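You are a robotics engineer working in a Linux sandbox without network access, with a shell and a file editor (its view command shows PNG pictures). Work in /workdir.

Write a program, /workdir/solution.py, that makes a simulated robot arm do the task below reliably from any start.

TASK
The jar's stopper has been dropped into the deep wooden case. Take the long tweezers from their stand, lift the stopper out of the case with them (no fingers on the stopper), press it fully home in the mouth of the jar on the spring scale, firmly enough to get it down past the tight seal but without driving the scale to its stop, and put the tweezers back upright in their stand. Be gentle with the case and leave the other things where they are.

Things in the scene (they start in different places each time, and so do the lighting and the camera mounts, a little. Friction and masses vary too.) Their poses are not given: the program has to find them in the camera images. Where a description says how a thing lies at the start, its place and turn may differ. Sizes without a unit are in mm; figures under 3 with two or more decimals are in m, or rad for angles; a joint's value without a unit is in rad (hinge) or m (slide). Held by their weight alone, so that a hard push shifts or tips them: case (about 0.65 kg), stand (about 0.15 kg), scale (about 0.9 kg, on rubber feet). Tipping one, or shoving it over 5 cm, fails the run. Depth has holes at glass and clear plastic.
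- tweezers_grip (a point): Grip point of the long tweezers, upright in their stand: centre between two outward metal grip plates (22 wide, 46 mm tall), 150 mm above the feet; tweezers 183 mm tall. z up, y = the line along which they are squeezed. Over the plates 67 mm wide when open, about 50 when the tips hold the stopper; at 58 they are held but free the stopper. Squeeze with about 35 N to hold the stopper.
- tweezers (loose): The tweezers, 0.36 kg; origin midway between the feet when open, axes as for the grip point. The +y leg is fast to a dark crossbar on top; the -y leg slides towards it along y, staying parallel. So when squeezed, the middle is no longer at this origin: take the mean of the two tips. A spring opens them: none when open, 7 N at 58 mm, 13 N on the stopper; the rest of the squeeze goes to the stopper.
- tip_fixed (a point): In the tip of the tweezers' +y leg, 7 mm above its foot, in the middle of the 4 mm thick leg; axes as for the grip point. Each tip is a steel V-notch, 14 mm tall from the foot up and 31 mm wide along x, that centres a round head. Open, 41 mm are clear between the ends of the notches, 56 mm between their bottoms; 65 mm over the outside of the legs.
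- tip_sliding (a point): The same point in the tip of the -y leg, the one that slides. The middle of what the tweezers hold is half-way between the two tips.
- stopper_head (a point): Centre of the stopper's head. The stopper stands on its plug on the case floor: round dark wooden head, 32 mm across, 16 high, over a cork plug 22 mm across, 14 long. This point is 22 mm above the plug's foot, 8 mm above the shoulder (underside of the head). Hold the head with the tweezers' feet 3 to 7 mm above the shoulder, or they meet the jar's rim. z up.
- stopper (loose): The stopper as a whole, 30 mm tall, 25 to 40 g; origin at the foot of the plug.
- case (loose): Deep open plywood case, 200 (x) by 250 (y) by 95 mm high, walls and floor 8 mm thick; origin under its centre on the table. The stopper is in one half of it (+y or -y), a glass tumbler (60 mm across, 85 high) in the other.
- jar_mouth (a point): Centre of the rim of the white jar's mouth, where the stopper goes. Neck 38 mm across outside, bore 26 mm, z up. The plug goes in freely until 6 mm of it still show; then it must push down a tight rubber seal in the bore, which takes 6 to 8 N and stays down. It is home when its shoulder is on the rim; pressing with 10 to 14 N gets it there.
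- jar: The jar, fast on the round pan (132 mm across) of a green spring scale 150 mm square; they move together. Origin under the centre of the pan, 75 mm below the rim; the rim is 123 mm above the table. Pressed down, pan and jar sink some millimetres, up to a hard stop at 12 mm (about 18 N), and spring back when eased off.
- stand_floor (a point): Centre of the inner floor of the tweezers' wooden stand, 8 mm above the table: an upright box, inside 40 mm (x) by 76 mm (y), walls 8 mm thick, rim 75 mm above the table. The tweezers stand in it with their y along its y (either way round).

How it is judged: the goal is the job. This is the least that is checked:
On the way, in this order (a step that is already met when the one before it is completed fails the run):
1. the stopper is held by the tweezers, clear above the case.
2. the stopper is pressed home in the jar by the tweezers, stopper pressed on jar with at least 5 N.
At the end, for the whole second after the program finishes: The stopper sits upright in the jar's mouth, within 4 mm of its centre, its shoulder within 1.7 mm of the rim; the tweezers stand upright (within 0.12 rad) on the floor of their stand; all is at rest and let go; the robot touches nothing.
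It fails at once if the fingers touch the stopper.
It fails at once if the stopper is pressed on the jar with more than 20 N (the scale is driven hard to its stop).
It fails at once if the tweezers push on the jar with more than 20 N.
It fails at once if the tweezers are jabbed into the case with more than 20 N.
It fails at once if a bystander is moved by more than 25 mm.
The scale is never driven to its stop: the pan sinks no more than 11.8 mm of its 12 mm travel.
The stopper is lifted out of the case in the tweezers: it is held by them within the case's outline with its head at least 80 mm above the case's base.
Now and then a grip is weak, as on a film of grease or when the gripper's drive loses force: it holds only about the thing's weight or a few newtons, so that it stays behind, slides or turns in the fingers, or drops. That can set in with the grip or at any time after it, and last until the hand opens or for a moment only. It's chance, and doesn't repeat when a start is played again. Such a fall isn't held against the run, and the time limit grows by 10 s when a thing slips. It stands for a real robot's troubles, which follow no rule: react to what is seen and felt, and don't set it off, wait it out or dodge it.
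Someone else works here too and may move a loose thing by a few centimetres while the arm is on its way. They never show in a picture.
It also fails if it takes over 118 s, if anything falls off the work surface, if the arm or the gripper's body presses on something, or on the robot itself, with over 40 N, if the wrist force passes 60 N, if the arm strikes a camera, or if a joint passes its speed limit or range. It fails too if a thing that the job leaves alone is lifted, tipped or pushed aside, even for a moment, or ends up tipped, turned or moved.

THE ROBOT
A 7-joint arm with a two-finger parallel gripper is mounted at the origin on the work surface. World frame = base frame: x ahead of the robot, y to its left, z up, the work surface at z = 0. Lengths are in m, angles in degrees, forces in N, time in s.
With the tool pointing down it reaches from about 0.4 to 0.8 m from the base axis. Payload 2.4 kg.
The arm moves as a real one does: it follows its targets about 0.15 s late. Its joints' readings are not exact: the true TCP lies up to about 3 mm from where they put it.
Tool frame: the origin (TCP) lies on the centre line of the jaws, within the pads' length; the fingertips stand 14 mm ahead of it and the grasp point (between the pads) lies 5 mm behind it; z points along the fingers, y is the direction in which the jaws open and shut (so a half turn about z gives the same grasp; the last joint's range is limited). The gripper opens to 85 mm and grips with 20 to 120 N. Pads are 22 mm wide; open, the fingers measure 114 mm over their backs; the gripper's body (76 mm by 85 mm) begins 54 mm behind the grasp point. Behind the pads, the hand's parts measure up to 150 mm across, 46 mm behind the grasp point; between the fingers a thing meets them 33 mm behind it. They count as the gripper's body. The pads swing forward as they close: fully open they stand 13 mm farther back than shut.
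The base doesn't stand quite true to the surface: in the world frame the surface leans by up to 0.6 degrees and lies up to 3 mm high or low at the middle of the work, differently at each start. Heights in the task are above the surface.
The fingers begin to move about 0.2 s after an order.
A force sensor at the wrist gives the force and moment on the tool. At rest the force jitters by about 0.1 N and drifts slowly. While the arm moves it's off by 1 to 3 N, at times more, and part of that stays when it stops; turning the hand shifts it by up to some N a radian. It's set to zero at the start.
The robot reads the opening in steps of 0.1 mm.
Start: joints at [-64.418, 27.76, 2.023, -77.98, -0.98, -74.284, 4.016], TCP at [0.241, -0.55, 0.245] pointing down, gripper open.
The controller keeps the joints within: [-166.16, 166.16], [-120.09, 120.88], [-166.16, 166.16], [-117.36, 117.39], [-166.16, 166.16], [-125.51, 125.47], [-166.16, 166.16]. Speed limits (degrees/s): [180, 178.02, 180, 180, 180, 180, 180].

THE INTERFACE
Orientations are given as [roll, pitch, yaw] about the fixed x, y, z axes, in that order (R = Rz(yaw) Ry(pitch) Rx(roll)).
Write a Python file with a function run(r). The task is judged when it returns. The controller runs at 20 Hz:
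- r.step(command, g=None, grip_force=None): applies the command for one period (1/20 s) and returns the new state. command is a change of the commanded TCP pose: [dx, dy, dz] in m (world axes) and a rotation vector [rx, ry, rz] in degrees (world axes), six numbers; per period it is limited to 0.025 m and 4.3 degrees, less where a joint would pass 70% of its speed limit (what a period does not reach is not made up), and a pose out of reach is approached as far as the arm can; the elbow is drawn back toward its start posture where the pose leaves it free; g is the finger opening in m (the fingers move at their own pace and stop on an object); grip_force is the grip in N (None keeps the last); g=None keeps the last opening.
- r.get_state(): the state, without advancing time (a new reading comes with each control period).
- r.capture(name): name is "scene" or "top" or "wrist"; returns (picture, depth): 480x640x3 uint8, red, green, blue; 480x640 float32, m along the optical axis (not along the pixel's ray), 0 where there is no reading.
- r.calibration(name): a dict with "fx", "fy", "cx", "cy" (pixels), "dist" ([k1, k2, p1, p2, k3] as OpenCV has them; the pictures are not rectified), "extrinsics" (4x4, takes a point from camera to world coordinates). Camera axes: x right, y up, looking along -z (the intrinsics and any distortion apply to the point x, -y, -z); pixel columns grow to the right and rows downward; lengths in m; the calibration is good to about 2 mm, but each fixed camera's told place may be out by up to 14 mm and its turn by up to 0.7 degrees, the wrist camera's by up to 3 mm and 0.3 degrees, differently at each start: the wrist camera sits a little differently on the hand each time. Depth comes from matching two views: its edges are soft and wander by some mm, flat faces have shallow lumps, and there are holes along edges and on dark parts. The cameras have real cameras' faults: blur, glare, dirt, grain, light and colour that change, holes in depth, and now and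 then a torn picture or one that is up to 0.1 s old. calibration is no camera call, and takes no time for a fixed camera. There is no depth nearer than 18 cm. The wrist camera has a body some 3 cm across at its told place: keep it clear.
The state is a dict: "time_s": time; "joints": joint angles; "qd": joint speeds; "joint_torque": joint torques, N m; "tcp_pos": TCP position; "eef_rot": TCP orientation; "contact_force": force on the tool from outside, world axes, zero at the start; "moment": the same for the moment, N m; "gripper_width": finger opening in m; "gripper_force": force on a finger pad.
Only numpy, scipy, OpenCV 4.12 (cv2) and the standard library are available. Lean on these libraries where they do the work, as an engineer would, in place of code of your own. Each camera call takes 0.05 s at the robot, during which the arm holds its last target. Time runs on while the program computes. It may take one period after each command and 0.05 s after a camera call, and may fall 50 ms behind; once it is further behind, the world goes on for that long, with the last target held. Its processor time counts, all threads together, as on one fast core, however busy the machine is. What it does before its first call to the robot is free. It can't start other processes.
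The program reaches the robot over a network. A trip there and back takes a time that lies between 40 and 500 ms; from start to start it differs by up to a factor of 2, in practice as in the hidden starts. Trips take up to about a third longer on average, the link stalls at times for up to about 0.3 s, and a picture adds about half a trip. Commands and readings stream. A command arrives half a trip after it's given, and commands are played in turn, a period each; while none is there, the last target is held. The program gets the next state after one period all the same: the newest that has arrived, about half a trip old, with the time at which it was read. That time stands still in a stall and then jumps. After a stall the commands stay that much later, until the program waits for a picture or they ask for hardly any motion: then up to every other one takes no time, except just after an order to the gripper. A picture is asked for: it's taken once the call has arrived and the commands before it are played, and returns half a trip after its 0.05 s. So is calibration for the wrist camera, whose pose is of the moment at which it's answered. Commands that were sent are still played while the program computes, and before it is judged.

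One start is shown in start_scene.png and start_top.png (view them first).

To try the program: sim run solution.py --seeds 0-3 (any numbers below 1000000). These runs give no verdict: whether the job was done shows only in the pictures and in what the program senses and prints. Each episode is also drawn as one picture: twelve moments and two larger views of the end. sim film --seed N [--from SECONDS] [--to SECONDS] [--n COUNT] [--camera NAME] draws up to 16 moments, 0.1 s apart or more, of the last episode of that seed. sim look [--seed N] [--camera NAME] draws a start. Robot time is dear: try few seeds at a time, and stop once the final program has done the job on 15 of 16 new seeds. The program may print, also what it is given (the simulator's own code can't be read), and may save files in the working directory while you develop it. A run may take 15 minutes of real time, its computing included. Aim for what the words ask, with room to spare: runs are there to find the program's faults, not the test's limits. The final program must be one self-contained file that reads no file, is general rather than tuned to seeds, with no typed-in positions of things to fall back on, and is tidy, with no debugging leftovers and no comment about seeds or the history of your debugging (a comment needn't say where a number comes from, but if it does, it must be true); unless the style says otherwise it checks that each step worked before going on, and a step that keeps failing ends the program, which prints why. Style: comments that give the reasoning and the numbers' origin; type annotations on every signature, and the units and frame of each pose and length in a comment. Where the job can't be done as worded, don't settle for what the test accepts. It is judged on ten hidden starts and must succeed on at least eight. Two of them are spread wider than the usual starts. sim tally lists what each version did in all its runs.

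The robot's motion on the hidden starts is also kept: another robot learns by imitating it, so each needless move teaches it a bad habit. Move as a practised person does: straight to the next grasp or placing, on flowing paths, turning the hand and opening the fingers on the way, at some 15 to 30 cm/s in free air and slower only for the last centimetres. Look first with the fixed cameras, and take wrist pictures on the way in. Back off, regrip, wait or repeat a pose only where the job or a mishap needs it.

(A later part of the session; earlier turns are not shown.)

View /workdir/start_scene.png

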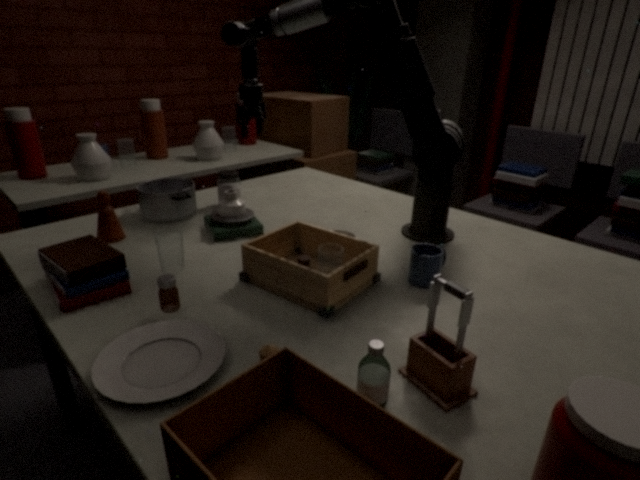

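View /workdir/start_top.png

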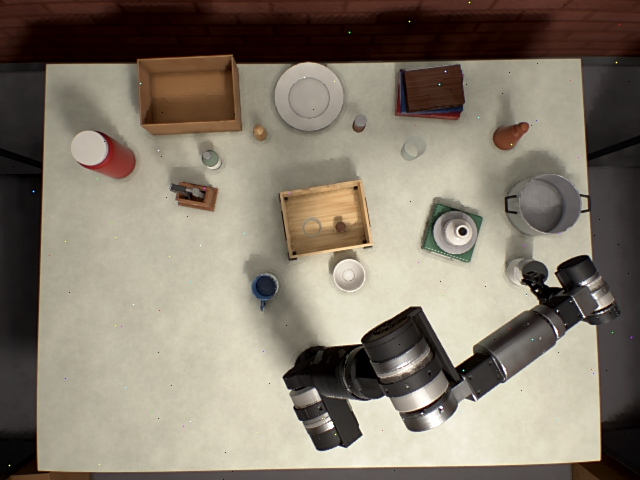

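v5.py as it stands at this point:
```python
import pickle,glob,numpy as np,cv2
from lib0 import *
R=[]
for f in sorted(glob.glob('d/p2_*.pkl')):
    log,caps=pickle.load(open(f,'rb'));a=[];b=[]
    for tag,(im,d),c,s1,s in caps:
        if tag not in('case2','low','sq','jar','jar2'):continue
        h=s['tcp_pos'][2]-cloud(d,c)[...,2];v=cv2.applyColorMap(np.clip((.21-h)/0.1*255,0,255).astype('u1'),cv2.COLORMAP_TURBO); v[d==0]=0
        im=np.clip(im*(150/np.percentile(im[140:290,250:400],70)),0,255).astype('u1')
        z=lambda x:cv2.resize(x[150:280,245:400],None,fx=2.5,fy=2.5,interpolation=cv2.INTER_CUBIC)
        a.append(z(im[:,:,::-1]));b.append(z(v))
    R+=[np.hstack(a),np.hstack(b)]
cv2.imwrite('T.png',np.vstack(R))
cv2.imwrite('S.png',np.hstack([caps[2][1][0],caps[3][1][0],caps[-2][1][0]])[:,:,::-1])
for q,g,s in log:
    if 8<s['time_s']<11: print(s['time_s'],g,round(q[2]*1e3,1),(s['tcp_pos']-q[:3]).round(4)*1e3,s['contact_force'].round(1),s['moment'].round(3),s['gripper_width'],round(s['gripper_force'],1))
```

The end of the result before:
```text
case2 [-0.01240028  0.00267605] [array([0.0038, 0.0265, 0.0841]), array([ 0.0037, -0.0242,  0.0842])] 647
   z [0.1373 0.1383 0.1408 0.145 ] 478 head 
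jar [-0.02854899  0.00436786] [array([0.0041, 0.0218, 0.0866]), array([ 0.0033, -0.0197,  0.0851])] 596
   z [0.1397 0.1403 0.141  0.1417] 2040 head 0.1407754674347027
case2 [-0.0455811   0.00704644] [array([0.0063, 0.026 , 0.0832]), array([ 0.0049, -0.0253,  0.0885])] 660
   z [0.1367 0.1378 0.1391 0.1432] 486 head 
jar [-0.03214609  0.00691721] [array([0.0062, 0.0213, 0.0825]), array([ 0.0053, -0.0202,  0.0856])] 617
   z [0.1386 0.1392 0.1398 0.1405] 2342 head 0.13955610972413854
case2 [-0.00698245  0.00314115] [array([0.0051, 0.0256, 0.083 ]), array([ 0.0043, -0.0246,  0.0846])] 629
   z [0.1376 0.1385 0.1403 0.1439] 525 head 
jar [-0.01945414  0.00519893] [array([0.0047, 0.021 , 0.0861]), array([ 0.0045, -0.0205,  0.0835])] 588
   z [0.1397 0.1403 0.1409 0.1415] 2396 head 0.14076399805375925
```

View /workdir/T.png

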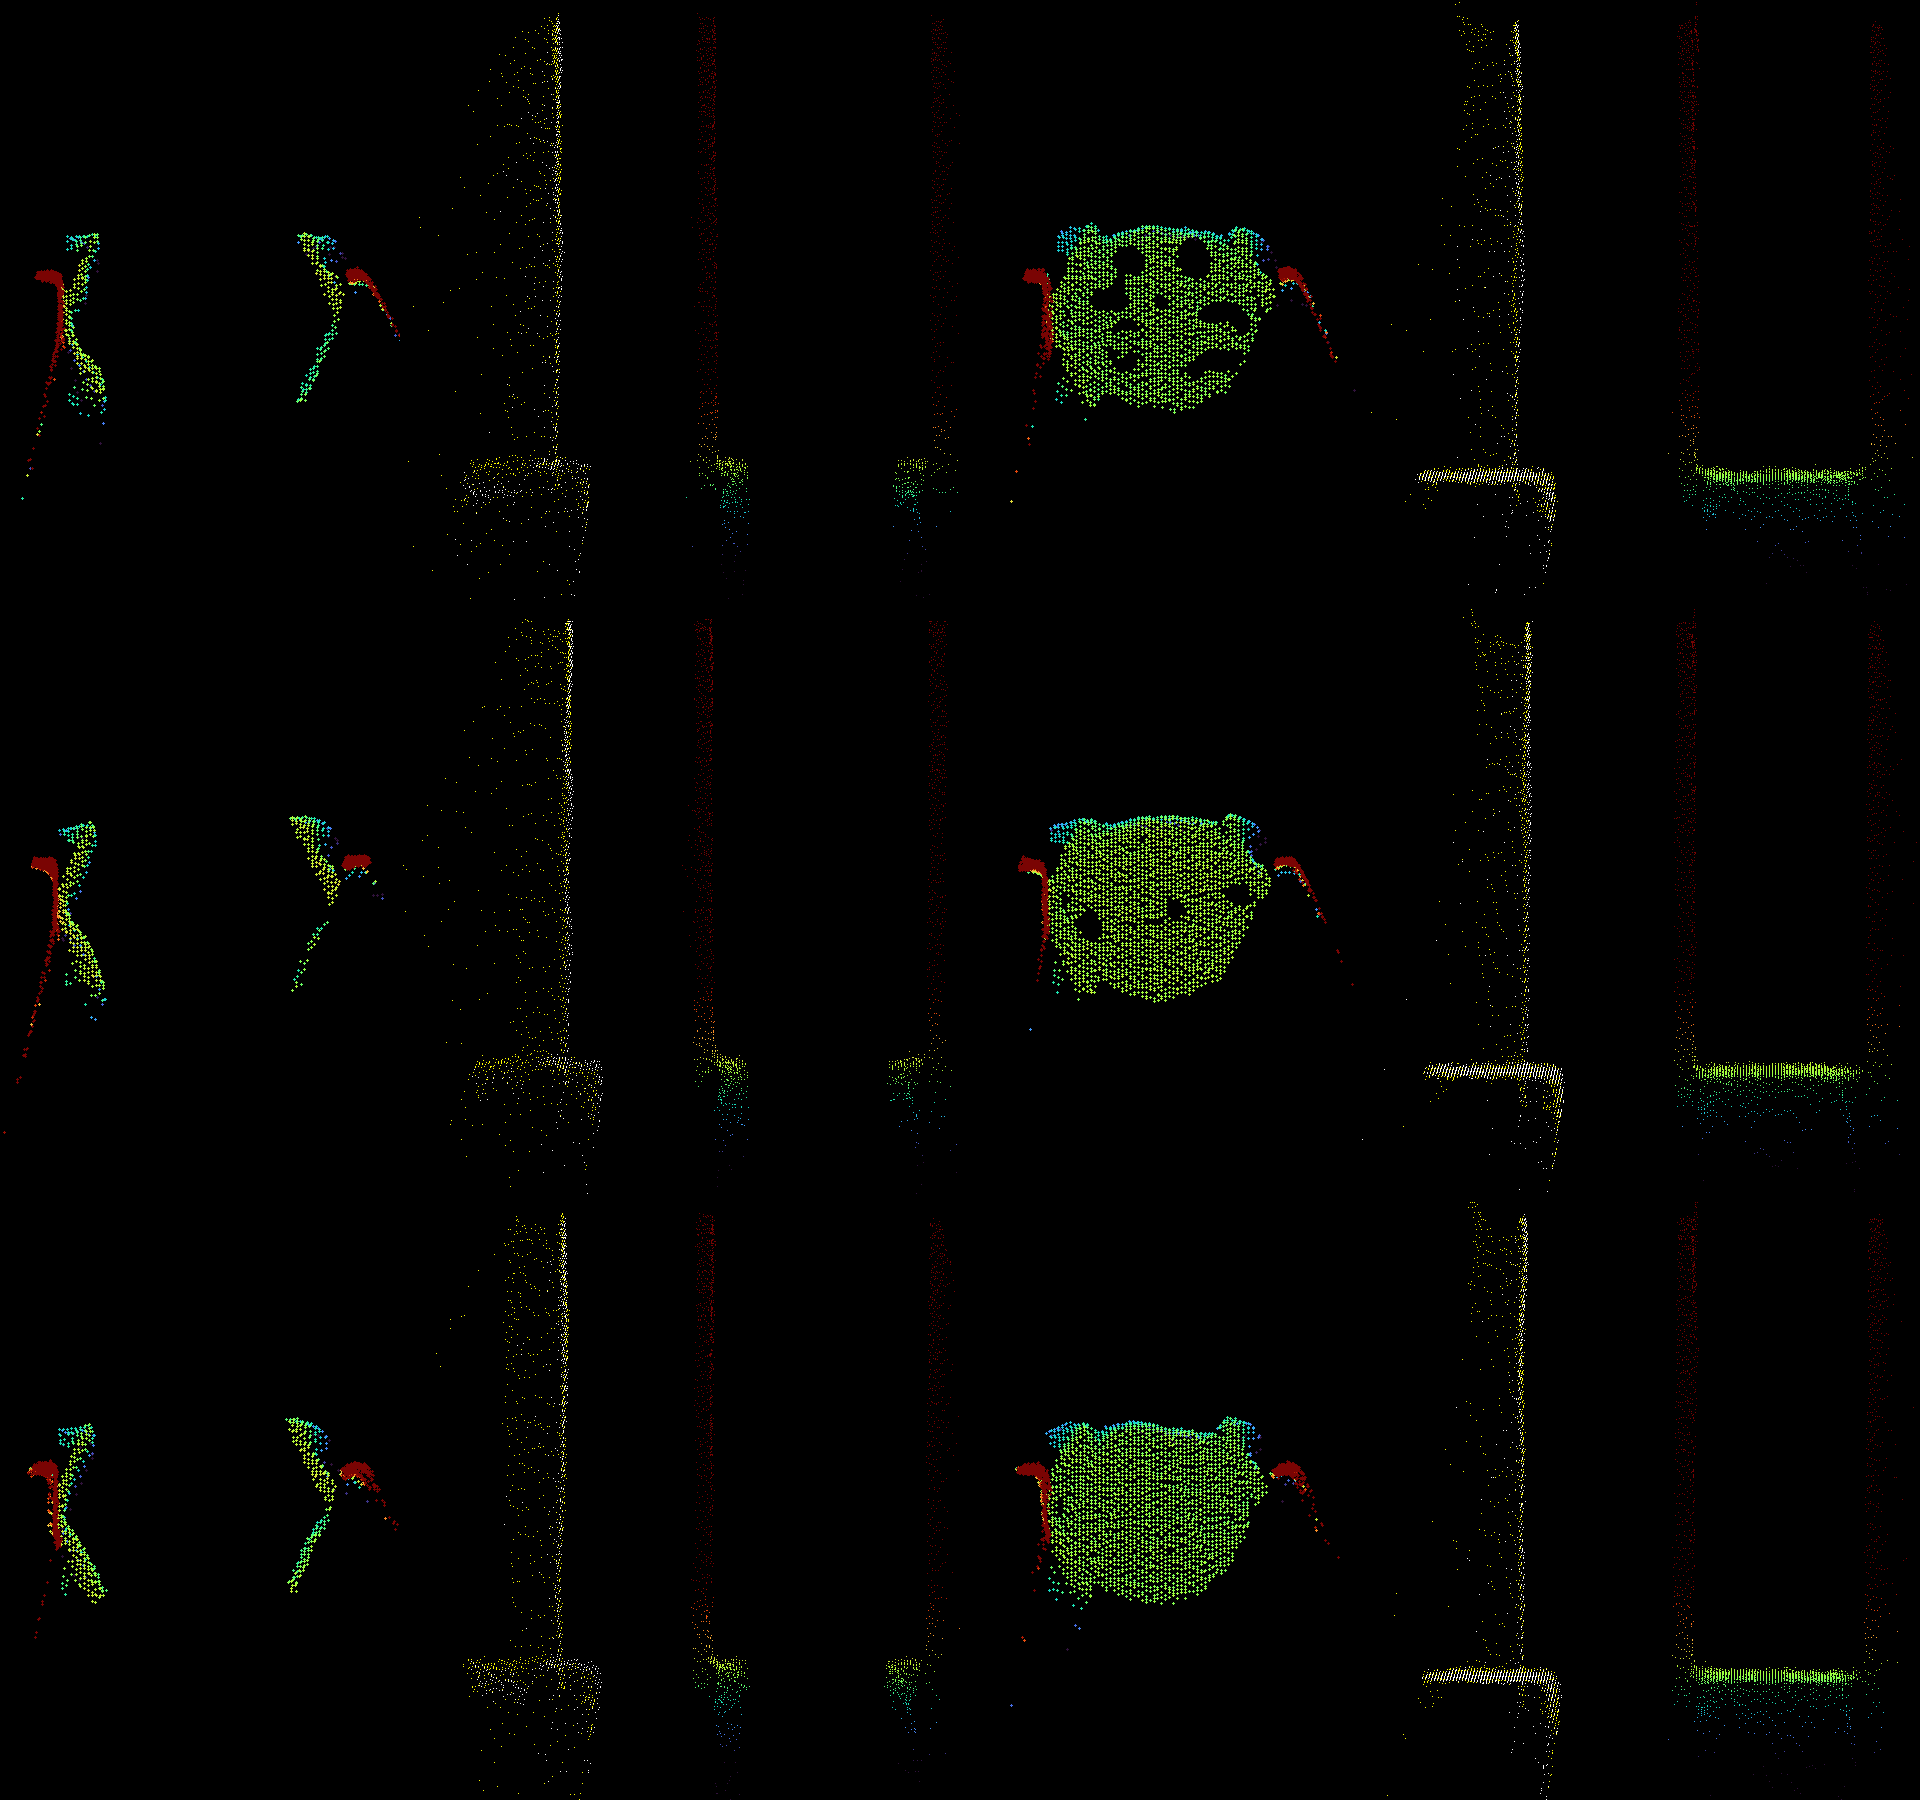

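```bash
cd /workdir; cat > solution.py <<'E'
"""Fetch the stopper from the case with the tweezers and press it home in the jar.

The top camera gives rough places. Each fine move is then aimed from one wrist
picture that shows both the target and what the hand carries, so that the errors
of the camera's mount and of the joint readings cancel.

Conventions: lengths in m, angles in rad, forces in N, times in s. "World" is the
robot's base frame. "Tool" is the TCP frame (z along the fingers, y across the
jaws). A "height" is measured from the table as the same picture shows it. A
"pose" is [x, y, z, yaw, pitch] of the TCP in the world; at pitch 0 the tool
points straight down.
"""
from __future__ import annotations

from dataclasses import dataclass
from typing import Any, Callable, Optional, Sequence

import cv2
import numpy as np
from scipy.optimize import least_squares
from scipy.spatial.transform import Rotation

Array = np.ndarray
State = dict[str, Any]
Leg = tuple[Array, float]  # a pose (world) and the speed on the way to it (m/s)
Band = tuple[Array, float, float]  # a template's cells and the heights they should have (m)

# Sizes from the task's description (m).
TWEEZERS_TALL = 0.183
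GRIP_ABOVE_FEET = 0.150
TIP_TALL = 0.014
FLOOR = 0.008  # height of the inner floor, of stand and case alike
STAND_RIM = 0.075
STAND_HALF = np.array([0.028, 0.046])  # outside, stand's x and y
WALL = 0.008
CASE_HALF = np.array([0.100, 0.125])  # outside, case's x and y
HEAD_RADIUS = 0.016
HEAD_TALL = 0.016
STOPPER_TALL = 0.030
JAR_RIM = 0.123
BORE_RADIUS = 0.013
FREE_DEPTH = 0.008  # the 14 mm plug goes in freely until 6 mm still show
# Sizes measured in wrist depth pictures (m).
BAR_HALF = np.array([0.007, 0.0325])  # top of the crossbar, tweezers' x and y
LEG_HALF = 0.006  # half a leg's width along the tweezers' x

# Finger openings (m) and grip (N).
OPEN = 0.085
HOLD = 0.058  # tweezers held, stopper free
PINCH = 0.040  # well inside the 50 mm on the stopper, so that the full grip builds up
GRIP = 35.0

# The feet lie this far along tool z after a grasp (m): the grasp point is 5 mm behind
# the TCP, and the hand stays 6 mm high because the crossbar would just meet the palm.
FEET_IN_TOOL = GRIP_ABOVE_FEET - 0.005 + 0.006
CARRY = 0.150  # world z of the lowest carried point (m): 27 mm over the jar's rim

PERIOD = 0.05
FAST, NEAR, SLOW = 0.28, 0.14, 0.04  # m/s: free air, among things, last centimetres
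TURN_RATE = 1.0  # rad/s, within the controller's 4.3 degrees a period

PAN_STIFFNESS = 18.0 / 0.012  # N/m: the scale reaches its stop at 12 mm and 18 N
PRESS = 11.0  # N: 10 to 14 N seat the stopper, and the lag adds a little
TRIES = 4


class Failure(Exception):
    """A step cannot be done; the program ends and prints why."""


class TweezersLost(Exception):
    """The tweezers are no longer between the fingers."""


class StopperLost(Exception):
    """The stopper is no longer between the tips."""


# ---------------------------------------------------------------- geometry

def orientation(pose: Array) -> Rotation:
    """Tool-to-world rotation of a pose."""
    return Rotation.from_euler("xyz", [np.pi, pose[4], pose[3]])


def tool_frame(state: State) -> Array:
    """4x4 tool-to-world transform (m) as the joints report it."""
    frame = np.eye(4)
    frame[:3, :3] = Rotation.from_euler("xyz", state["eef_rot"], degrees=True).as_matrix()
    frame[:3, 3] = state["tcp_pos"]
    return frame


def heading(yaw: float) -> Array:
    """Horizontal unit vector (world) of a yaw (rad)."""
    return np.array([np.cos(yaw), np.sin(yaw), 0.0])


def turned(x: Array, y: Array, yaw: float) -> tuple[Array, Array]:
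    """World offsets (m) in the axes of a thing that is turned by yaw (rad)."""
    return x * np.cos(yaw) + y * np.sin(yaw), y * np.cos(yaw) - x * np.sin(yaw)


def outside_box(x: Array, y: Array, half: Array) -> Array:
    """How far (m) points lie outside a centred rectangle; negative inside."""
    return np.maximum(np.abs(x) - half[0], np.abs(y) - half[1])


def at_z(point: Array, z: float) -> Array:
    """The world point (m) over or under `point` at world z."""
    return np.array([point[0], point[1], z])


def raised(pose: Array, dz: float) -> Array:
    """The pose dz (m) higher."""
    return pose + np.array([0.0, 0.0, dz, 0.0, 0.0])


@dataclass
class Place:
    """A point on a thing (world, m) and the thing's yaw (rad)."""
    point: Array
    yaw: float = 0.0


@dataclass
class Carried:
    """A point on the carried thing (tool, m) and its swing about tool y (rad)."""
    point: Array
    swing: float = 0.0

    def pose_for(self, target: Array, yaw: float) -> Array:
        """The pose that holds the thing upright with its point at target (world, m)."""
        pose = np.array([0.0, 0.0, 0.0, yaw, self.swing])
        pose[:3] = target - orientation(pose).apply(self.point)
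        return pose


# ---------------------------------------------------------------- pictures

class Lens:
    """A camera's intrinsics, with the ray of each pixel (camera frame, depth 1)."""

    def __init__(self, calibration: dict[str, Any]) -> None:
        c = calibration
        self.matrix = np.array([[c["fx"], 0, c["cx"]], [0, c["fy"], c["cy"]], [0, 0, 1.0]])
        self.distortion = np.asarray(c["dist"], float)
        pixels = np.dstack(np.meshgrid(np.arange(640.0), np.arange(480.0))).reshape(-1, 1, 2)
        flat = cv2.undistortPoints(pixels, self.matrix, self.distortion)[:, 0]
        self.rays = np.c_[flat[:, 0], -flat[:, 1], -np.ones(len(flat))].astype(np.float32)


class Shot:
    """One picture as world points (m); `camera` and `tool` are 4x4 frames to the world."""

    def __init__(self, picture: Array, depth: Array, lens: Lens, camera: Array,
                 tool: Optional[Array] = None) -> None:
        self.lens, self.camera, self.tool = lens, camera, tool
        self.grey = cv2.GaussianBlur(picture.astype(np.float32).mean(axis=2), (0, 0), 0.8)
        depth = depth.ravel()
        seen = depth > 0
        self.points = (lens.rays[seen] * depth[seen, None]) @ camera[:3, :3].T + camera[:3, 3]
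        self.table = self._fit_table()
        self.heights = self.points[:, 2] - self.points[:, :2] @ self.table[:2] - self.table[2]

    def _fit_table(self) -> Array:
        """The table as z = a x + b y + c (world, m), by ever tighter trimming."""
        points = self.points[::23]
        plane = np.zeros(3)
        design = np.c_[points[:, :2], np.ones(len(points))]
        for tolerance in (0.035, 0.015, 0.008, 0.005):
            near = np.abs(points[:, 2] - design @ plane) < tolerance
            if near.sum() > 100:
                plane = np.linalg.lstsq(design[near], points[near, 2], rcond=None)[0]
        return plane

    def table_z(self, point: Array) -> float:
        """World z (m) of the table under a world point."""
        return float(point[:2] @ self.table[:2] + self.table[2])

    def in_tool(self) -> Array:
        """The points (tool, m) in the space where held tweezers can hang."""
        points = (self.points - self.tool[:3, 3]) @ self.tool[:3, :3]
        return points[(np.abs(points[:, 0]) < 0.08) & (np.abs(points[:, 1]) < 0.04)
                      & (points[:, 2] < 0.22)]

    def brightness(self, points: Array) -> Array:
        """Grey values of the picture at world points (m), shaped (rows, columns, 3)."""
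        local = (points.reshape(-1, 3) - self.camera[:3, 3]) @ self.camera[:3, :3] * [1, -1, -1]
        pixels = cv2.projectPoints(local, np.zeros(3), np.zeros(3), self.lens.matrix,
                                   self.lens.distortion)[0]
        return cv2.remap(self.grey, pixels.reshape(*points.shape[:2], 2).astype(np.float32),
                         None, cv2.INTER_LINEAR)

    def level(self, centre: Array, radii: tuple[float, float], z: float) -> Optional[float]:
        """World z (m) of a flat face near z, in a ring (radii, m) round a world point."""
        radius = np.hypot(*(self.points[:, :2] - centre[:2]).T)
        ring = self.points[(radius >= radii[0]) & (radius < radii[1]), 2]
        for tolerance in (0.010, 0.003):
            ring = ring[np.abs(ring - z) < tolerance]
            if len(ring) < 12:
                return None
            z = float(np.median(ring))
        return z


class HeightMap:
    """Greatest height (m) per cell of a world-aligned grid; NaN where nothing is seen."""

    def __init__(self, shot: Shot, centre: Array, half: Sequence[float], cell: float,
                 ceiling: float) -> None:
        """Covers centre +- half (world x and y, m); leaves out heights over `ceiling`."""
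        self.shot, self.cell = shot, cell
        self.corner = centre[:2] - np.asarray(half)
        shape = np.round(2 * np.asarray(half) / cell).astype(int) + 1
        i, j = np.round((shot.points[:, :2] - self.corner) / cell).astype(int).T
        keep = (i >= 0) & (i < shape[0]) & (j >= 0) & (j < shape[1]) & (shot.heights < ceiling)
        grid = np.full(shape, -np.inf)
        np.maximum.at(grid, (i[keep], j[keep]), shot.heights[keep])
        self.grid = np.where(np.isfinite(grid), grid, np.nan)

    def find(self, template: Callable[[Array, Array], list[Band]], reach: float, height: float,
             least: float, yaws: Sequence[float] = (0.0,)) -> Optional[Place]:
        """The best fit of a template of radius `reach` (m), as a point at `height` (m).

        The score is the product of the shares of each band's cells that have the right
        height, so every part must be there. Holes count 0.4, a little against.
        """
        steps = round(reach / self.cell)
        x, y = np.mgrid[-steps:steps + 1, -steps:steps + 1] * self.cell
        fits = [np.where(np.isnan(self.grid), 0.4, (self.grid > low) & (self.grid < high))
                .astype(np.float32) for _, low, high in template(x, y)]
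        found = None
        for yaw in yaws:
            score = np.ones(self.grid.shape, np.float32)
            for (cells, _, _), fit in zip(template(*turned(x, y, yaw)), fits):
                kernel = (cells / cells.sum()).astype(np.float32)
                score *= cv2.filter2D(fit, -1, kernel, borderType=cv2.BORDER_CONSTANT)
            if score.max() > least:
                least = score.max()
                xy = self.corner + self.cell * np.array(np.unravel_index(score.argmax(), score.shape))
                found = Place(at_z(xy, self.shot.table_z(xy) + height), float(yaw))
        return found


# Templates take offsets in the thing's own axes (m). Their height bands are wide where
# the top camera must use them: from 1.5 m, its depth rounds thin walls down by a third.
HALF_TURN = np.radians(np.arange(-90, 90, 7.5))


def case_template(x: Array, y: Array) -> list[Band]:
    """Two pairs of walls, with a low floor inside and the table outside."""
    out = outside_box(x, y, CASE_HALF - WALL / 2)
    rim = np.abs(out) < 0.006
    return [(rim & (np.abs(x) > 0.09), 0.04, 0.11), (rim & (np.abs(y) > 0.115), 0.04, 0.11),
            ((out > -0.04) & (out < -0.02) | (out > 0.02) & (out < 0.03), -0.02, 0.035)]


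def scale_template(x: Array, y: Array) -> list[Band]:
    """The jar's top, the pan round it and the table round the scale."""
    r = np.hypot(x, y)
    return [(r < 0.02, 0.09, 0.14), ((r > 0.052) & (r < 0.068), 0.025, 0.075),
            ((r > 0.11) & (r < 0.125), -0.02, 0.025)]


def filled_stand_template(x: Array, y: Array) -> list[Band]:
    """The crossbar over the stand's rim, with the table round it."""
    out = outside_box(x, y, STAND_HALF)
    return [((np.abs(x) < 0.006) & (np.abs(y) < 0.03), 0.14, 0.22),
            ((out > -WALL) & (out < 0), 0.03, 0.11), ((out > 0.02) & (out < 0.035), -0.02, 0.03)]


def bar_template(x: Array, y: Array) -> list[Band]:
    """The crossbar, with nothing as tall beside it."""
    out = outside_box(x, y, BAR_HALF)
    return [(out < -0.002, 0.172, 0.205), ((out > 0.008) & (out < 0.016), -0.02, 0.15)]


def stand_template(x: Array, y: Array) -> list[Band]:
    """The stand's long and short walls, with the table round them."""
    out = outside_box(x, y, STAND_HALF)
    rim = (out > -WALL) & (out < 0)
    return [(rim & (np.abs(x) > 0.02), 0.066, 0.084), (rim & (np.abs(y) > 0.038), 0.066, 0.084),
            ((out > 0.006) & (out < 0.016), -0.02, 0.03)]


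def stopper_template(x: Array, y: Array) -> list[Band]:
    """The head of an upright stopper, with floor or table round it."""
    r = np.hypot(x, y)
    return [(r < 0.012, 0.022, 0.048), ((r > 0.023) & (r < 0.031), -0.02, 0.02)]


def neck_template(x: Array, y: Array) -> list[Band]:
    """The jar's rim, with its lower shoulder round it."""
    r = np.hypot(x, y)
    return [((r > 0.013) & (r < 0.019), 0.114, 0.133), ((r > 0.023) & (r < 0.033), 0.06, 0.113)]


def fit_outline(shot: Shot, guess: Place, outside: Callable[[Array, Array], Array],
                thickness: float) -> Place:
    """Refine the place of a flat top face whose outline is `outside` (m, negative within).

    Each depth pixel's ray is cut with the face's plane: it ended on the face or went
    past it. Holes and nearer things give no vote, so they do not pull the fit aside.
    """
    eye, z = shot.camera[:3, 3], guess.point[2]
    points = shot.points[shot.points[:, 2] < z + thickness]
    cut = eye[:2] + (points[:, :2] - eye[:2]) * ((z - eye[2]) / (points[:, 2:] - eye[2]))
    cut -= guess.point[:2]
    near = np.abs(outside(*turned(*cut.T, guess.yaw))) < 0.008
    cut, on_face = cut[near], points[near, 2] > z - thickness

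    def misfit(shift: Array) -> Array:
        """Votes against a shift [x, y, yaw] (m, rad); edges are soft over some 1.5 mm."""
        out = outside(*turned(*(cut - shift[:2]).T, guess.yaw + shift[2]))
        return 0.5 - 0.5 * np.tanh(out / 0.0015) - on_face

    shift = least_squares(misfit, np.zeros(3), x_scale=[0.001, 0.001, 0.03], max_nfev=15).x
    return Place(guess.point + [shift[0], shift[1], 0.0], guess.yaw + float(shift[2]))


def fit_dark_disc(shot: Shot, centre: Array, radius: float, angles: Array,
                  drops: Array) -> Optional[Array]:
    """Refine the centre (world, m) of a dark disc from the picture's edges.

    Colour edges do not wander as depth edges do. The rim is searched along the world
    bearings `angles` (rad), at `drops` (m) below the centre. The radius is left free,
    since blur and exposure move all edges alike.
    """
    spokes = np.c_[np.cos(angles), np.sin(angles), np.zeros(len(angles))]
    offsets = np.linspace(-0.004, 0.004, 41)
    design = np.c_[spokes[:, :2], np.ones(len(angles))]
    centre = centre.copy()
    for _ in range(2):
        samples = centre + spokes[:, None] * (radius + offsets)[None, :, None]
        samples[..., 2] -= drops[:, None]
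        rise = cv2.blur(np.gradient(shot.brightness(samples), axis=1), (5, 1))
        edge = offsets[rise.argmax(axis=1)]
        fit = least_squares(lambda p: design @ p - edge, np.zeros(3), loss="cauchy",
                            f_scale=0.0004, x_scale=0.001)
        centre[:2] += fit.x[:2]
    trusted = np.mean(np.abs(fit.fun) < 0.0008) > 0.6 and abs(fit.x[2]) < 0.002
    return centre if trusted else None


# ---------------------------------------------------------------- finding things

def survey(shot: Shot) -> Optional[tuple[Place, Place, Place, Place]]:
    """Rough places of crossbar, case, stopper and jar's rim from the top camera."""
    # The map spans the arm's reach in front of the base, plus half a case.
    table = HeightMap(shot, np.array([0.5, 0.0]), (0.36, 0.68), 0.005, np.inf)
    bar = table.find(filled_stand_template, 0.105, FLOOR + TWEEZERS_TALL, 0.25, HALF_TURN)
    case = table.find(case_template, 0.2, FLOOR, 0.25, HALF_TURN)
    jar = table.find(scale_template, 0.13, JAR_RIM, 0.35)
    if bar is None or case is None or jar is None:
        return None
    inside = HeightMap(shot, case.point, CASE_HALF, 0.004, np.inf)
    stopper = inside.find(stopper_template, 0.032, FLOOR + STOPPER_TALL, 0.35)
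    # The wrist camera sees the whole case from over its middle, so that will do too.
    if stopper is None or wall_gap(case, stopper.point) < HEAD_RADIUS:
        stopper = case
    return bar, case, stopper, jar


def wall_gap(case: Place, point: Array) -> float:
    """Distance (m) from a world point in the case to the nearest wall."""
    return -float(outside_box(*turned(*(point - case.point)[:2], case.yaw), CASE_HALF - WALL))


def find_bar(shot: Shot, near: Array) -> Optional[Place]:
    """Middle of the crossbar's top, within some 9 cm of a world point."""
    bar = HeightMap(shot, near, (0.13, 0.13), 0.002, 0.23).find(
        bar_template, 0.056, FLOOR + TWEEZERS_TALL, 0.3, HALF_TURN)
    top = None if bar is None else shot.level(bar.point, (0.0, 0.03), bar.point[2])
    if top is None:
        return None
    # The sliding leg's rail lies 4 mm under the dark bar and belongs to the outline.
    return fit_outline(shot, Place(at_z(bar.point, top), bar.yaw),
                       lambda x, y: outside_box(x, y, BAR_HALF), 0.006)


def find_stand(shot: Shot, near: Place) -> Optional[Place]:
    """Middle of the stand's rim, close to where and how it stood before."""
    stand = HeightMap(shot, near.point, (0.12, 0.12), 0.002, 0.1).find(
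        stand_template, 0.076, STAND_RIM, 0.2, near.yaw + np.radians(np.arange(-30, 31, 6)))
    rim = None if stand is None else shot.level(stand.point, (0.02, 0.054), stand.point[2])
    if rim is None:
        return None
    return fit_outline(shot, Place(at_z(stand.point, rim), stand.yaw),
                       lambda x, y: np.abs(outside_box(x, y, STAND_HALF) + WALL / 2) - WALL / 2,
                       0.004)


def find_stopper(shot: Shot, near: Array, reach: float) -> Optional[Array]:
    """Top of the upright stopper's head (world, m), within `reach` (m) of a world point."""
    head = HeightMap(shot, near, (reach + 0.03,) * 2, 0.002, 0.1).find(
        stopper_template, 0.032, FLOOR + STOPPER_TALL - 0.003, 0.35)
    top = None if head is None else shot.level(head.point, (0.0, 0.013), head.point[2])
    if top is None:
        return None
    return fit_outline(shot, Place(at_z(head.point, top)),
                       lambda x, y: np.hypot(x, y) - HEAD_RADIUS, 0.004).point


def find_mouth(shot: Shot, near: Array) -> Optional[Array]:
    """Centre of the jar's rim (world, m), within some 7 cm of a world point."""
    neck = HeightMap(shot, near, (0.1, 0.1), 0.0015, 0.14).find(neck_template, 0.034, JAR_RIM, 0.3)
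    rim = None if neck is None else shot.level(neck.point, (0.014, 0.018), neck.point[2])
    if rim is None:
        return None
    angles = np.linspace(0, 2 * np.pi, 60, endpoint=False)
    return fit_dark_disc(shot, at_z(neck.point, rim), BORE_RADIUS, angles, np.zeros(60))


def find_legs(points: Array) -> Optional[tuple[Array, float]]:
    """The held tweezers' middle line: where it crosses tool z = 0 (m), and its swing (rad).

    `points` are in the tool frame. Depth begins at tool z = 0.05, and the legs turn
    their +x faces to the camera, which makes those the upper quantile of each slice.
    """
    legs = points[(points[:, 2] > 0.055) & (points[:, 2] < 0.125)]
    slices = [legs[np.abs(legs[:, 2] - z) < 0.005] for z in np.arange(0.06, 0.125, 0.01)]
    faces = np.array([[np.median(s[:, 2]), np.percentile(s[:, 0], 80)]
                      for s in slices if len(s) >= 8])
    if len(faces) < 4:
        return None
    slope, face_x = np.polyfit(*faces.T, 1)
    front = legs[legs[:, 0] > face_x + slope * legs[:, 2] - 0.0015, 1]
    left, right = front[front > 0], front[front < 0]
    if min(len(left), len(right)) < 10:
        return None
    middle_y = (np.median(left) + np.median(right)) / 2
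    return np.array([face_x - LEG_HALF, middle_y, 0.0]), float(np.arctan(slope))


def along_legs(points: Array, origin: Array, swing: float) -> tuple[Array, Array]:
    """Tool points (m) in axes that run down the legs, and that direction in the tool."""
    axes = Rotation.from_euler("y", swing).as_matrix()
    return (points - origin) @ axes, axes[:, 2]


def find_feet(shot: Shot) -> Optional[Carried]:
    """The point midway between the feet of the held, empty tweezers."""
    points = shot.in_tool()
    legs = find_legs(points)
    if legs is None:
        return None
    local, down = along_legs(points, *legs)
    # The V-notches reach in from the legs to 16 mm from the middle.
    notch = local[(np.abs(local[:, 0]) < 0.016) & (np.abs(np.abs(local[:, 1]) - 0.019) < 0.003)
                  & (local[:, 2] > 0.11), 2]
    if len(notch) < 30:
        return None
    # Soft edges only add points below the notches' tops, hence the low quantile.
    notch = notch[notch < np.percentile(notch, 5) + TIP_TALL]
    return Carried(legs[0] + down * (np.percentile(notch, 20) + TIP_TALL), legs[1])


def find_plug(shot: Shot) -> Optional[Carried]:
    """The foot of the plug of the stopper that the tips hold."""
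    points = shot.in_tool()
    legs = find_legs(points)
    if legs is None:
        return None
    local, down = along_legs(points, *legs)
    head = local[(np.hypot(local[:, 0], local[:, 1]) < 0.012) & (local[:, 2] > 0.11), 2]
    if len(head) < 40:
        return None
    rotation, origin = shot.tool[:3, :3], shot.tool[:3, 3]
    top = origin + rotation @ (legs[0] + down * np.median(head))
    # The tips leave two arcs of the head in view. On the camera's side the outline is
    # the head's lower edge, on the far side its upper edge.
    arc = np.arctan2(rotation[1, 0], rotation[0, 0]) + np.radians(np.linspace(-38, 38, 20))
    edge = fit_dark_disc(shot, top, HEAD_RADIUS, np.r_[arc, arc + np.pi],
                         np.repeat([HEAD_TALL, 0.0], len(arc)))
    if edge is not None and np.linalg.norm(edge - top) < 0.003:
        top = edge
    return Carried((top - origin) @ rotation + down * STOPPER_TALL, legs[1])


# ---------------------------------------------------------------- moving

class Arm:
    """Smooth motion and wrist pictures over the robot's step interface."""

    def __init__(self, robot: Any) -> None:
        self.robot = robot
        self.opening = OPEN
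        calibration = robot.calibration("wrist")
        self.state: State = robot.get_state()
        self.lens = Lens(calibration)
        self.mount = np.linalg.inv(tool_frame(self.state)) @ calibration["extrinsics"]
        self.pose = self.measured_pose()  # the pose last commanded

    def measured_pose(self) -> Array:
        """The newest reported pose."""
        _, pitch, yaw = np.radians(self.state["eef_rot"])
        return np.r_[self.state["tcp_pos"], yaw, pitch]

    def lift_force(self) -> float:
        """Force on the tool along world z (N)."""
        return float(self.state["contact_force"][2])

    def step(self, pose: Array) -> None:
        """Command a pose for one period."""
        turn = (orientation(pose) * orientation(self.pose).inv()).as_rotvec(degrees=True)
        self.state = self.robot.step(np.r_[pose[:3] - self.pose[:3], turn], self.opening, GRIP)
        self.pose = pose.copy()

    def wait(self, seconds: float, until: Callable[[], bool] = lambda: False) -> bool:
        """Hold the pose; true as soon as `until` is."""
        for _ in range(round(seconds / PERIOD)):
            self.step(self.pose)
            if until():
                return True
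        return False

    def move(self, *legs: Leg, stop: Callable[[], bool] = lambda: False) -> bool:
        """Flow through the legs' poses; false if `stop` cut the move short.

        Averaging the even-paced path over 0.45 s ramps the speed and rounds the corners.
        """
        path = [self.pose]
        for pose, speed in legs:
            gap = pose - path[-1]
            seconds = max(np.linalg.norm(gap[:3]) / speed, np.linalg.norm(gap[3:]) / TURN_RATE)
            path.extend(np.linspace(path[-1], pose, int(seconds / PERIOD) + 2)[1:])
        window = np.hanning(11)[1:-1]
        padded = np.pad(path[1:], ((0, len(window) - 1), (0, 0)), mode="edge")
        padded = np.r_[[self.pose] * (len(window) - 1), padded]
        for pose in np.transpose([np.convolve(c, window / window.sum(), "valid") for c in padded.T]):
            self.step(pose)
            if stop():
                return False
        return True

    def look(self) -> Shot:
        """A wrist picture with the arm at rest."""
        self.wait(0.15)  # the arm follows that late
        for _ in range(TRIES):
            picture, depth = self.robot.capture("wrist")
            self.state = self.robot.get_state()
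            if np.abs(self.state["qd"]).max() < 2.0:  # degrees/s; 0.3 is noise
                break
        tool = tool_frame(self.state)
        return Shot(picture, depth, self.lens, tool @ self.mount, tool)


def route(start: Array, goal: Array) -> list[Leg]:
    """Legs from one pose to another: straight, but bent out where that nears the base."""
    line = np.linspace(start, goal, 21)
    radii = np.hypot(line[:, 0], line[:, 1])
    via = line[radii.argmin()].copy()
    if radii.min() > min(0.38, radii[0] - 0.01, radii[-1] - 0.01):
        return [(goal, FAST)]
    via[:2] *= 0.42 / radii.min()  # the arm reaches down from about 0.4 m
    return [(via, FAST), (goal, FAST)]


# ---------------------------------------------------------------- the job

class Job:
    """The four steps, with the latest known places of the things."""

    def __init__(self, robot: Any) -> None:
        self.arm = Arm(robot)
        calibration = robot.calibration("top")
        lens = Lens(calibration)
        for _ in range(TRIES):
            places = survey(Shot(*robot.capture("top"), lens, calibration["extrinsics"]))
            if places is not None:
                break
        else:
            raise Failure("the top camera does not show tweezers, case and scale")
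        self.stand, self.case, stopper, jar = places
        self.stopper, self.mouth = stopper.point, jar.point  # world, m
        self.feet = Carried(np.array([0.0, 0.0, FEET_IN_TOOL]))

    def report(self, text: str) -> None:
        """Print a line with the robot's time."""
        print(f"{self.arm.state['time_s']:5.1f} s  {text}")

    def check_hold(self) -> bool:
        """A `stop` for moves that raises once the tweezers' spring no longer loads the pads."""
        if self.arm.state["gripper_force"] < 1.0:
            raise TweezersLost
        return False

    def set_fingers(self, opening: float, done: Callable[[float], bool]) -> bool:
        """Order an opening (m) and wait until `done` holds for the opening read."""
        self.arm.opening = opening
        return self.arm.wait(2.0, lambda: done(self.arm.state["gripper_width"]))

    def carry(self, thing: Carried, target: Array, yaw: float, rise_speed: float) -> None:
        """Lift the thing straight to the target's level (world, m) and flow on to it."""
        goal = thing.pose_for(target, yaw)
        top = raised(self.arm.pose, max(goal[2] - self.arm.pose[2], 0.0))
        self.arm.move((top, rise_speed), *route(top, goal), stop=self.check_hold)

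    def take_tweezers(self) -> None:
        """Grasp the tweezers by their plates."""
        arm = self.arm
        # From 75 mm over the crossbar the camera is past its 18 cm of blind range.
        view = np.r_[self.stand.point[:2], FLOOR + TWEEZERS_TALL + 0.075, self.stand.yaw, 0.0]
        arm.move(*route(arm.pose, view))
        shot = arm.look()
        bar = find_bar(shot, self.stand.point)
        if bar is None:
            raise Failure("no tweezers")
        self.report(f"bar {bar} moved {(bar.point-self.stand.point).round(3)}")
        self.stand = bar
        grasp = self.feet.pose_for(bar.point - [0, 0, TWEEZERS_TALL], bar.yaw)
        arm.move((raised(grasp, 0.065), NEAR), (grasp, NEAR))
        self.set_fingers(HOLD, lambda w: w < HOLD + 0.002)

    def fetch_stopper(self) -> None:
        arm = self.arm
        yaw = self.stand.yaw
        self.carry(self.feet, at_z(self.stopper - 0.015 * heading(yaw), CARRY), yaw, 0.2)
        shot = arm.look()
        self.feet = find_feet(shot)
        head = find_stopper(shot, self.stopper, 0.12)
        self.report(f"feet {self.feet} head {head} moved {(head-self.stopper).round(3)}")
        arm.move((self.feet.pose_for(at_z(head, 0.11), yaw), NEAR), (self.feet.pose_for(head + [0, 0, 0.012], yaw), NEAR))
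        shot = arm.look()
        self.feet = find_feet(shot)
        head2 = find_stopper(shot, head, 0.05)
        self.report(f"feet {self.feet} head {head2} moved {(head2-head).round(4)}")
        arm.move((self.feet.pose_for(head2 - [0, 0, 0.0095], yaw), SLOW))
        arm.opening = PINCH
        arm.wait(2.0, lambda: arm.state["gripper_force"] > 28)
        self.report(f"pinched {arm.state['gripper_width']}")

    def seat_stopper(self) -> None:
        arm = self.arm
        yaw = self.stand.yaw
        plug = Carried(self.feet.point + [0, 0, 0.02], self.feet.swing)
        self.carry(plug, at_z(self.mouth - 0.035 * heading(yaw), CARRY), yaw, 0.2)
        shot = arm.look()
        plug, mouth = find_plug(shot), find_mouth(shot, self.mouth)
        self.report(f"plug {plug} mouth {mouth} rim height {mouth[2]-shot.table_z(mouth):.4f}")
        entry = plug.pose_for(mouth, yaw)
        rest = arm.lift_force()
        arm.move((raised(entry, 0.012), 0.08), (raised(entry, 0.003), SLOW))
        for _ in range(100):
            force = arm.lift_force() - rest
            floor = arm.state["tcp_pos"][2] - (13.5 - force) / PAN_STIFFNESS
            arm.step(raised(arm.pose, float(np.clip(floor - arm.pose[2], -0.001, 0.0))))
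            if force > PRESS:
                break
        self.report(f"pressed {force:.1f} at depth {entry[2]-arm.state['tcp_pos'][2]:.4f}")
        arm.move((raised(entry, -0.0145), SLOW))
        self.set_fingers(HOLD, lambda w: w > HOLD - 0.002)
        shot = arm.look()
        top = shot.level(mouth, (0, 0.012), mouth[2] + HEAD_TALL)
        self.report(f"proud {top - mouth[2] - HEAD_TALL:.4f}")

    def return_tweezers(self) -> None:
        arm = self.arm
        yaw = self.stand.yaw
        self.carry(self.feet, at_z(self.stand.point - 0.015 * heading(yaw), CARRY + 0.015), yaw, 0.08)
        shot = arm.look()
        self.feet, stand = find_feet(shot), find_stand(shot, self.stand)
        self.report(f"feet {self.feet} stand {stand} moved {(stand.point-self.stand.point).round(4)}")
        down = self.feet.pose_for(stand.point - [0, 0, STAND_RIM - FLOOR], stand.yaw)
        arm.move((raised(down, 0.1), NEAR), (raised(down, 0.012), NEAR), (raised(down, -0.001), SLOW))
        self.set_fingers(OPEN, lambda w: w > 0.075)
        arm.move((raised(down, 0.1), 0.2))
        self.report(f"bar {find_bar(arm.look(), stand.point)}")


def run(r: Any) -> None:
    """Do the job on robot `r`."""
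    cv2.setNumThreads(1)
    job = Job(r)
    job.take_tweezers()
    job.fetch_stopper()
    job.seat_stopper()
    job.return_tweezers()
E
cat > mkdev.sh <<'E'
#!/bin/bash
# solution + recorder
cp solution.py dev.py
cat >> dev.py <<'P'

_run = run
class _Rec:
    def __init__(s, r): s.r=r; s.log=[]; s.caps=[]; s.cal={}
    def step(s,c,g=None,f=None):
        st=s.r.step(c,g,f); s.log.append((np.array(c),g,st)); return st
    def get_state(s): return s.r.get_state()
    def calibration(s,n):
        c=s.r.calibration(n); s.cal[n]=(c,s.r.get_state()); return c
    def capture(s,n):
        a=s.r.capture(n); s.caps.append((n,a,s.r.get_state())); return a
def run(r):
    import pickle,traceback
    np.set_printoptions(precision=4,suppress=True)
    R=_Rec(r)
    try: _run(R)
    except Exception: print(traceback.format_exc()[-600:])
    e=r.calibration('top')['extrinsics']
    f="/workdir/d/r_%05d.pkl"%(abs(e[0,3]*1e7)%1e5); print(f)
    pickle.dump((R.log,R.caps,R.cal),open(f,'wb'))
P
E
chmod +x mkdev.sh; cat > t1.py <<'E'
import pickle,glob,time,numpy as np,cv2
from solution import *
cv2.setNumThreads(1)
np.set_printoptions(precision=4,suppress=True)
for f in sorted(glob.glob('d/g_*.pkl')):
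    o=pickle.load(open(f,'rb'));a,c=o['top'];t=time.time();print(survey(Shot(*a,Lens(c),c['extrinsics'])),round(time.time()-t,2))
for f in sorted(glob.glob('d/p2_*.pkl')):
    log,caps=pickle.load(open(f,'rb'));L=Lens(caps[0][2])
    for tag,a,c,s1,s in caps:
        t=time.time();sh=Shot(*a,L,c['extrinsics'],tool_frame(s));p=s['tcp_pos']
        if tag=='tw': b=find_bar(sh,p);o=b,find_stand(sh,b)
        elif tag in('case','case2','low'): o=find_feet(sh),find_stopper(sh,p,.12)
        elif tag in('jar','sq'): o=find_plug(sh),find_mouth(sh,p),find_legs(sh.in_tool())
        else: continue
        print(tag,o,round(time.time()-t,2))
E
python3 t1.py
```

```text
(Place(point=array([ 0.4   , -0.315 ,  0.1901]), yaw=-0.1308996938995747), Place(point=array([ 0.51  , -0.065 ,  0.0084]), yaw=0.1308996938995747), Place(point=array([ 0.542 , -0.09  ,  0.0379]), yaw=0.0), Place(point=array([0.5   , 0.42  , 0.1281]), yaw=0.0)) 0.49
(Place(point=array([ 0.36  , -0.32  ,  0.1918]), yaw=-0.39269908169872414), Place(point=array([ 0.485 , -0.09  ,  0.0117]), yaw=-0.2617993877991494), Place(point=array([ 0.525 , -0.095 ,  0.0419]), yaw=0.0), Place(point=array([0.515 , 0.35  , 0.1312]), yaw=0.0)) 0.48
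(Place(point=array([ 0.605 , -0.34  ,  0.1969]), yaw=-0.1308996938995747), Place(point=array([ 0.47  , -0.11  ,  0.0121]), yaw=0.1308996938995747), Place(point=array([ 0.434 , -0.175 ,  0.0421]), yaw=0.0), Place(point=array([0.485 , 0.325 , 0.1256]), yaw=0.0)) 0.43
(Place(point=array([ 0.4   , -0.385 ,  0.2005]), yaw=0.1308996938995747), Place(point=array([ 0.5   , -0.03  ,  0.0191]), yaw=0.0), Place(point=array([ 0.54  , -0.099 ,  0.0486]), yaw=0.0), Place(point=array([0.44 , 0.255, 0.136]), yaw=0.0)) 0.49
(Place(point=array([ 0.47  , -0.365 ,  0.1814]), yaw=-0.2617993877991494), Place(point=array([ 0.55  ,  0.12  , -0.0025]), yaw=-0.1308996938995747), Place(point=array([0.522 , 0.167 , 0.0277]), yaw=0.0), Place(point=array([0.475, 0.43 , 0.113]), yaw=0.0)) 0.43
(Place(point=array([0.35  , 0.29  , 0.1891]), yaw=-0.39269908169872414), Place(point=array([0.53  , 0.085 , 0.0043]), yaw=0.1308996938995747), Place(point=array([0.502 , 0.032 , 0.0338]), yaw=0.0), Place(point=array([ 0.465, -0.285,  0.116]), yaw=0.0)) 0.44
(Place(point=array([0.46  , 0.325 , 0.1943]), yaw=-0.1308996938995747), Place(point=array([0.515 , 0.065 , 0.0125]), yaw=-0.2617993877991494), Place(point=array([0.483 , 0.148 , 0.0422]), yaw=0.0), Place(point=array([ 0.495 , -0.275 ,  0.1294]), yaw=0.0)) 0.39
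(Place(point=array([ 0.62  , -0.31  ,  0.1931]), yaw=0.2617993877991494), Place(point=array([0.5   , 0.105 , 0.0116]), yaw=0.0), Place(point=array([0.548 , 0.168 , 0.0428]), yaw=0.0), Place(point=array([0.48  , 0.4   , 0.1286]), yaw=0.0)) 0.42
tw (Place(point=array([0.3566, 0.2846, 0.1917]), yaw=-0.37931381441683654), Place(point=array([0.3556, 0.2852, 0.0758]), yaw=-0.3791444075672416)) 0.18
case (Carried(point=array([-0.0018,  0.0006,  0.1522]), swing=-0.0012663490462652756), array([0.5049, 0.0284, 0.0372])) 0.04
case2 (Carried(point=array([-0.0022,  0.0006,  0.1524]), swing=-0.006139044179725322), array([0.5027, 0.0285, 0.0367])) 0.04
low (Carried(point=array([0.0071, 0.0058, 0.0809]), swing=0.8901815665046474), array([0.5041, 0.0268, 0.0365])) 0.05
sq (None, None, None) 0.12
jar (Carried(point=array([-0.0035,  0.0012,  0.1708]), swing=-0.010375789500127058), array([ 0.4702, -0.292 ,  0.1188]), (array([-0.0007,  0.0004,  0.    ]), -0.010375789500127058)) 0.04
tw (Place(point=array([ 0.3482, -0.3234,  0.1868]), yaw=-0.3626276997690825), Place(point=array([ 0.3471, -0.3234,  0.0704]), yaw=-0.365332301697409)) 0.18
case (Carried(point=array([-0.0005, -0.0001,  0.1518]), swing=-0.01326906948567029), array([ 0.5143, -0.0937,  0.0358])) 0.04
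case2 (Carried(point=array([ 0.    , -0.    ,  0.1518]), swing=-0.006098042625714804), array([ 0.5152, -0.0937,  0.0361])) 0.04
low (Carried(point=array([0.0535, 0.0002, 0.1286]), swing=0.7678444190323271), array([ 0.5145, -0.0935,  0.0358])) 0.05
sq (Carried(point=array([0.0776, 0.0004, 0.1285]), swing=0.7850711749320503), None, (array([-0.0508,  0.0004,  0.    ]), 0.7850711749320503)) 0.04
jar (Carried(point=array([-0.0017,  0.    ,  0.1696]), swing=-0.007836597697768597), array([0.508 , 0.3433, 0.1239]), (array([ 0.0009, -0.0001,  0.    ]), -0.007836597697768597)) 0.05
tw (Place(point=array([ 0.4007, -0.3863,  0.193 ]), yaw=0.16995245485012955), Place(point=array([ 0.3995, -0.3856,  0.0771]), yaw=0.18101898343250275)) 0.16
case (Carried(point=array([-0.0012, -0.0001,  0.1526]), swing=-0.011902489569691348), array([ 0.5343, -0.0969,  0.0416])) 0.04
case2 (Carried(point=array([-0.0023, -0.0002,  0.1523]), swing=-0.024100764598305485), array([ 0.5348, -0.0952,  0.0421])) 0.04
low (Carried(point=array([0.0491, 0.0011, 0.1269]), swing=0.7514630303276009), array([ 0.5343, -0.0964,  0.0415])) 0.04
sq (Carried(point=array([0.0764, 0.0011, 0.1302]), swing=0.767967779245808), None, (array([-0.0501, -0.0001,  0.    ]), 0.767967779245808)) 0.04
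jar (Carried(point=array([-0.0023, -0.0007,  0.1708]), swing=-0.0006143979995782671), array([0.4357, 0.2517, 0.1289]), (array([-0.0009, -0.0002,  0.    ]), -0.0006143979995782671)) 0.04
```

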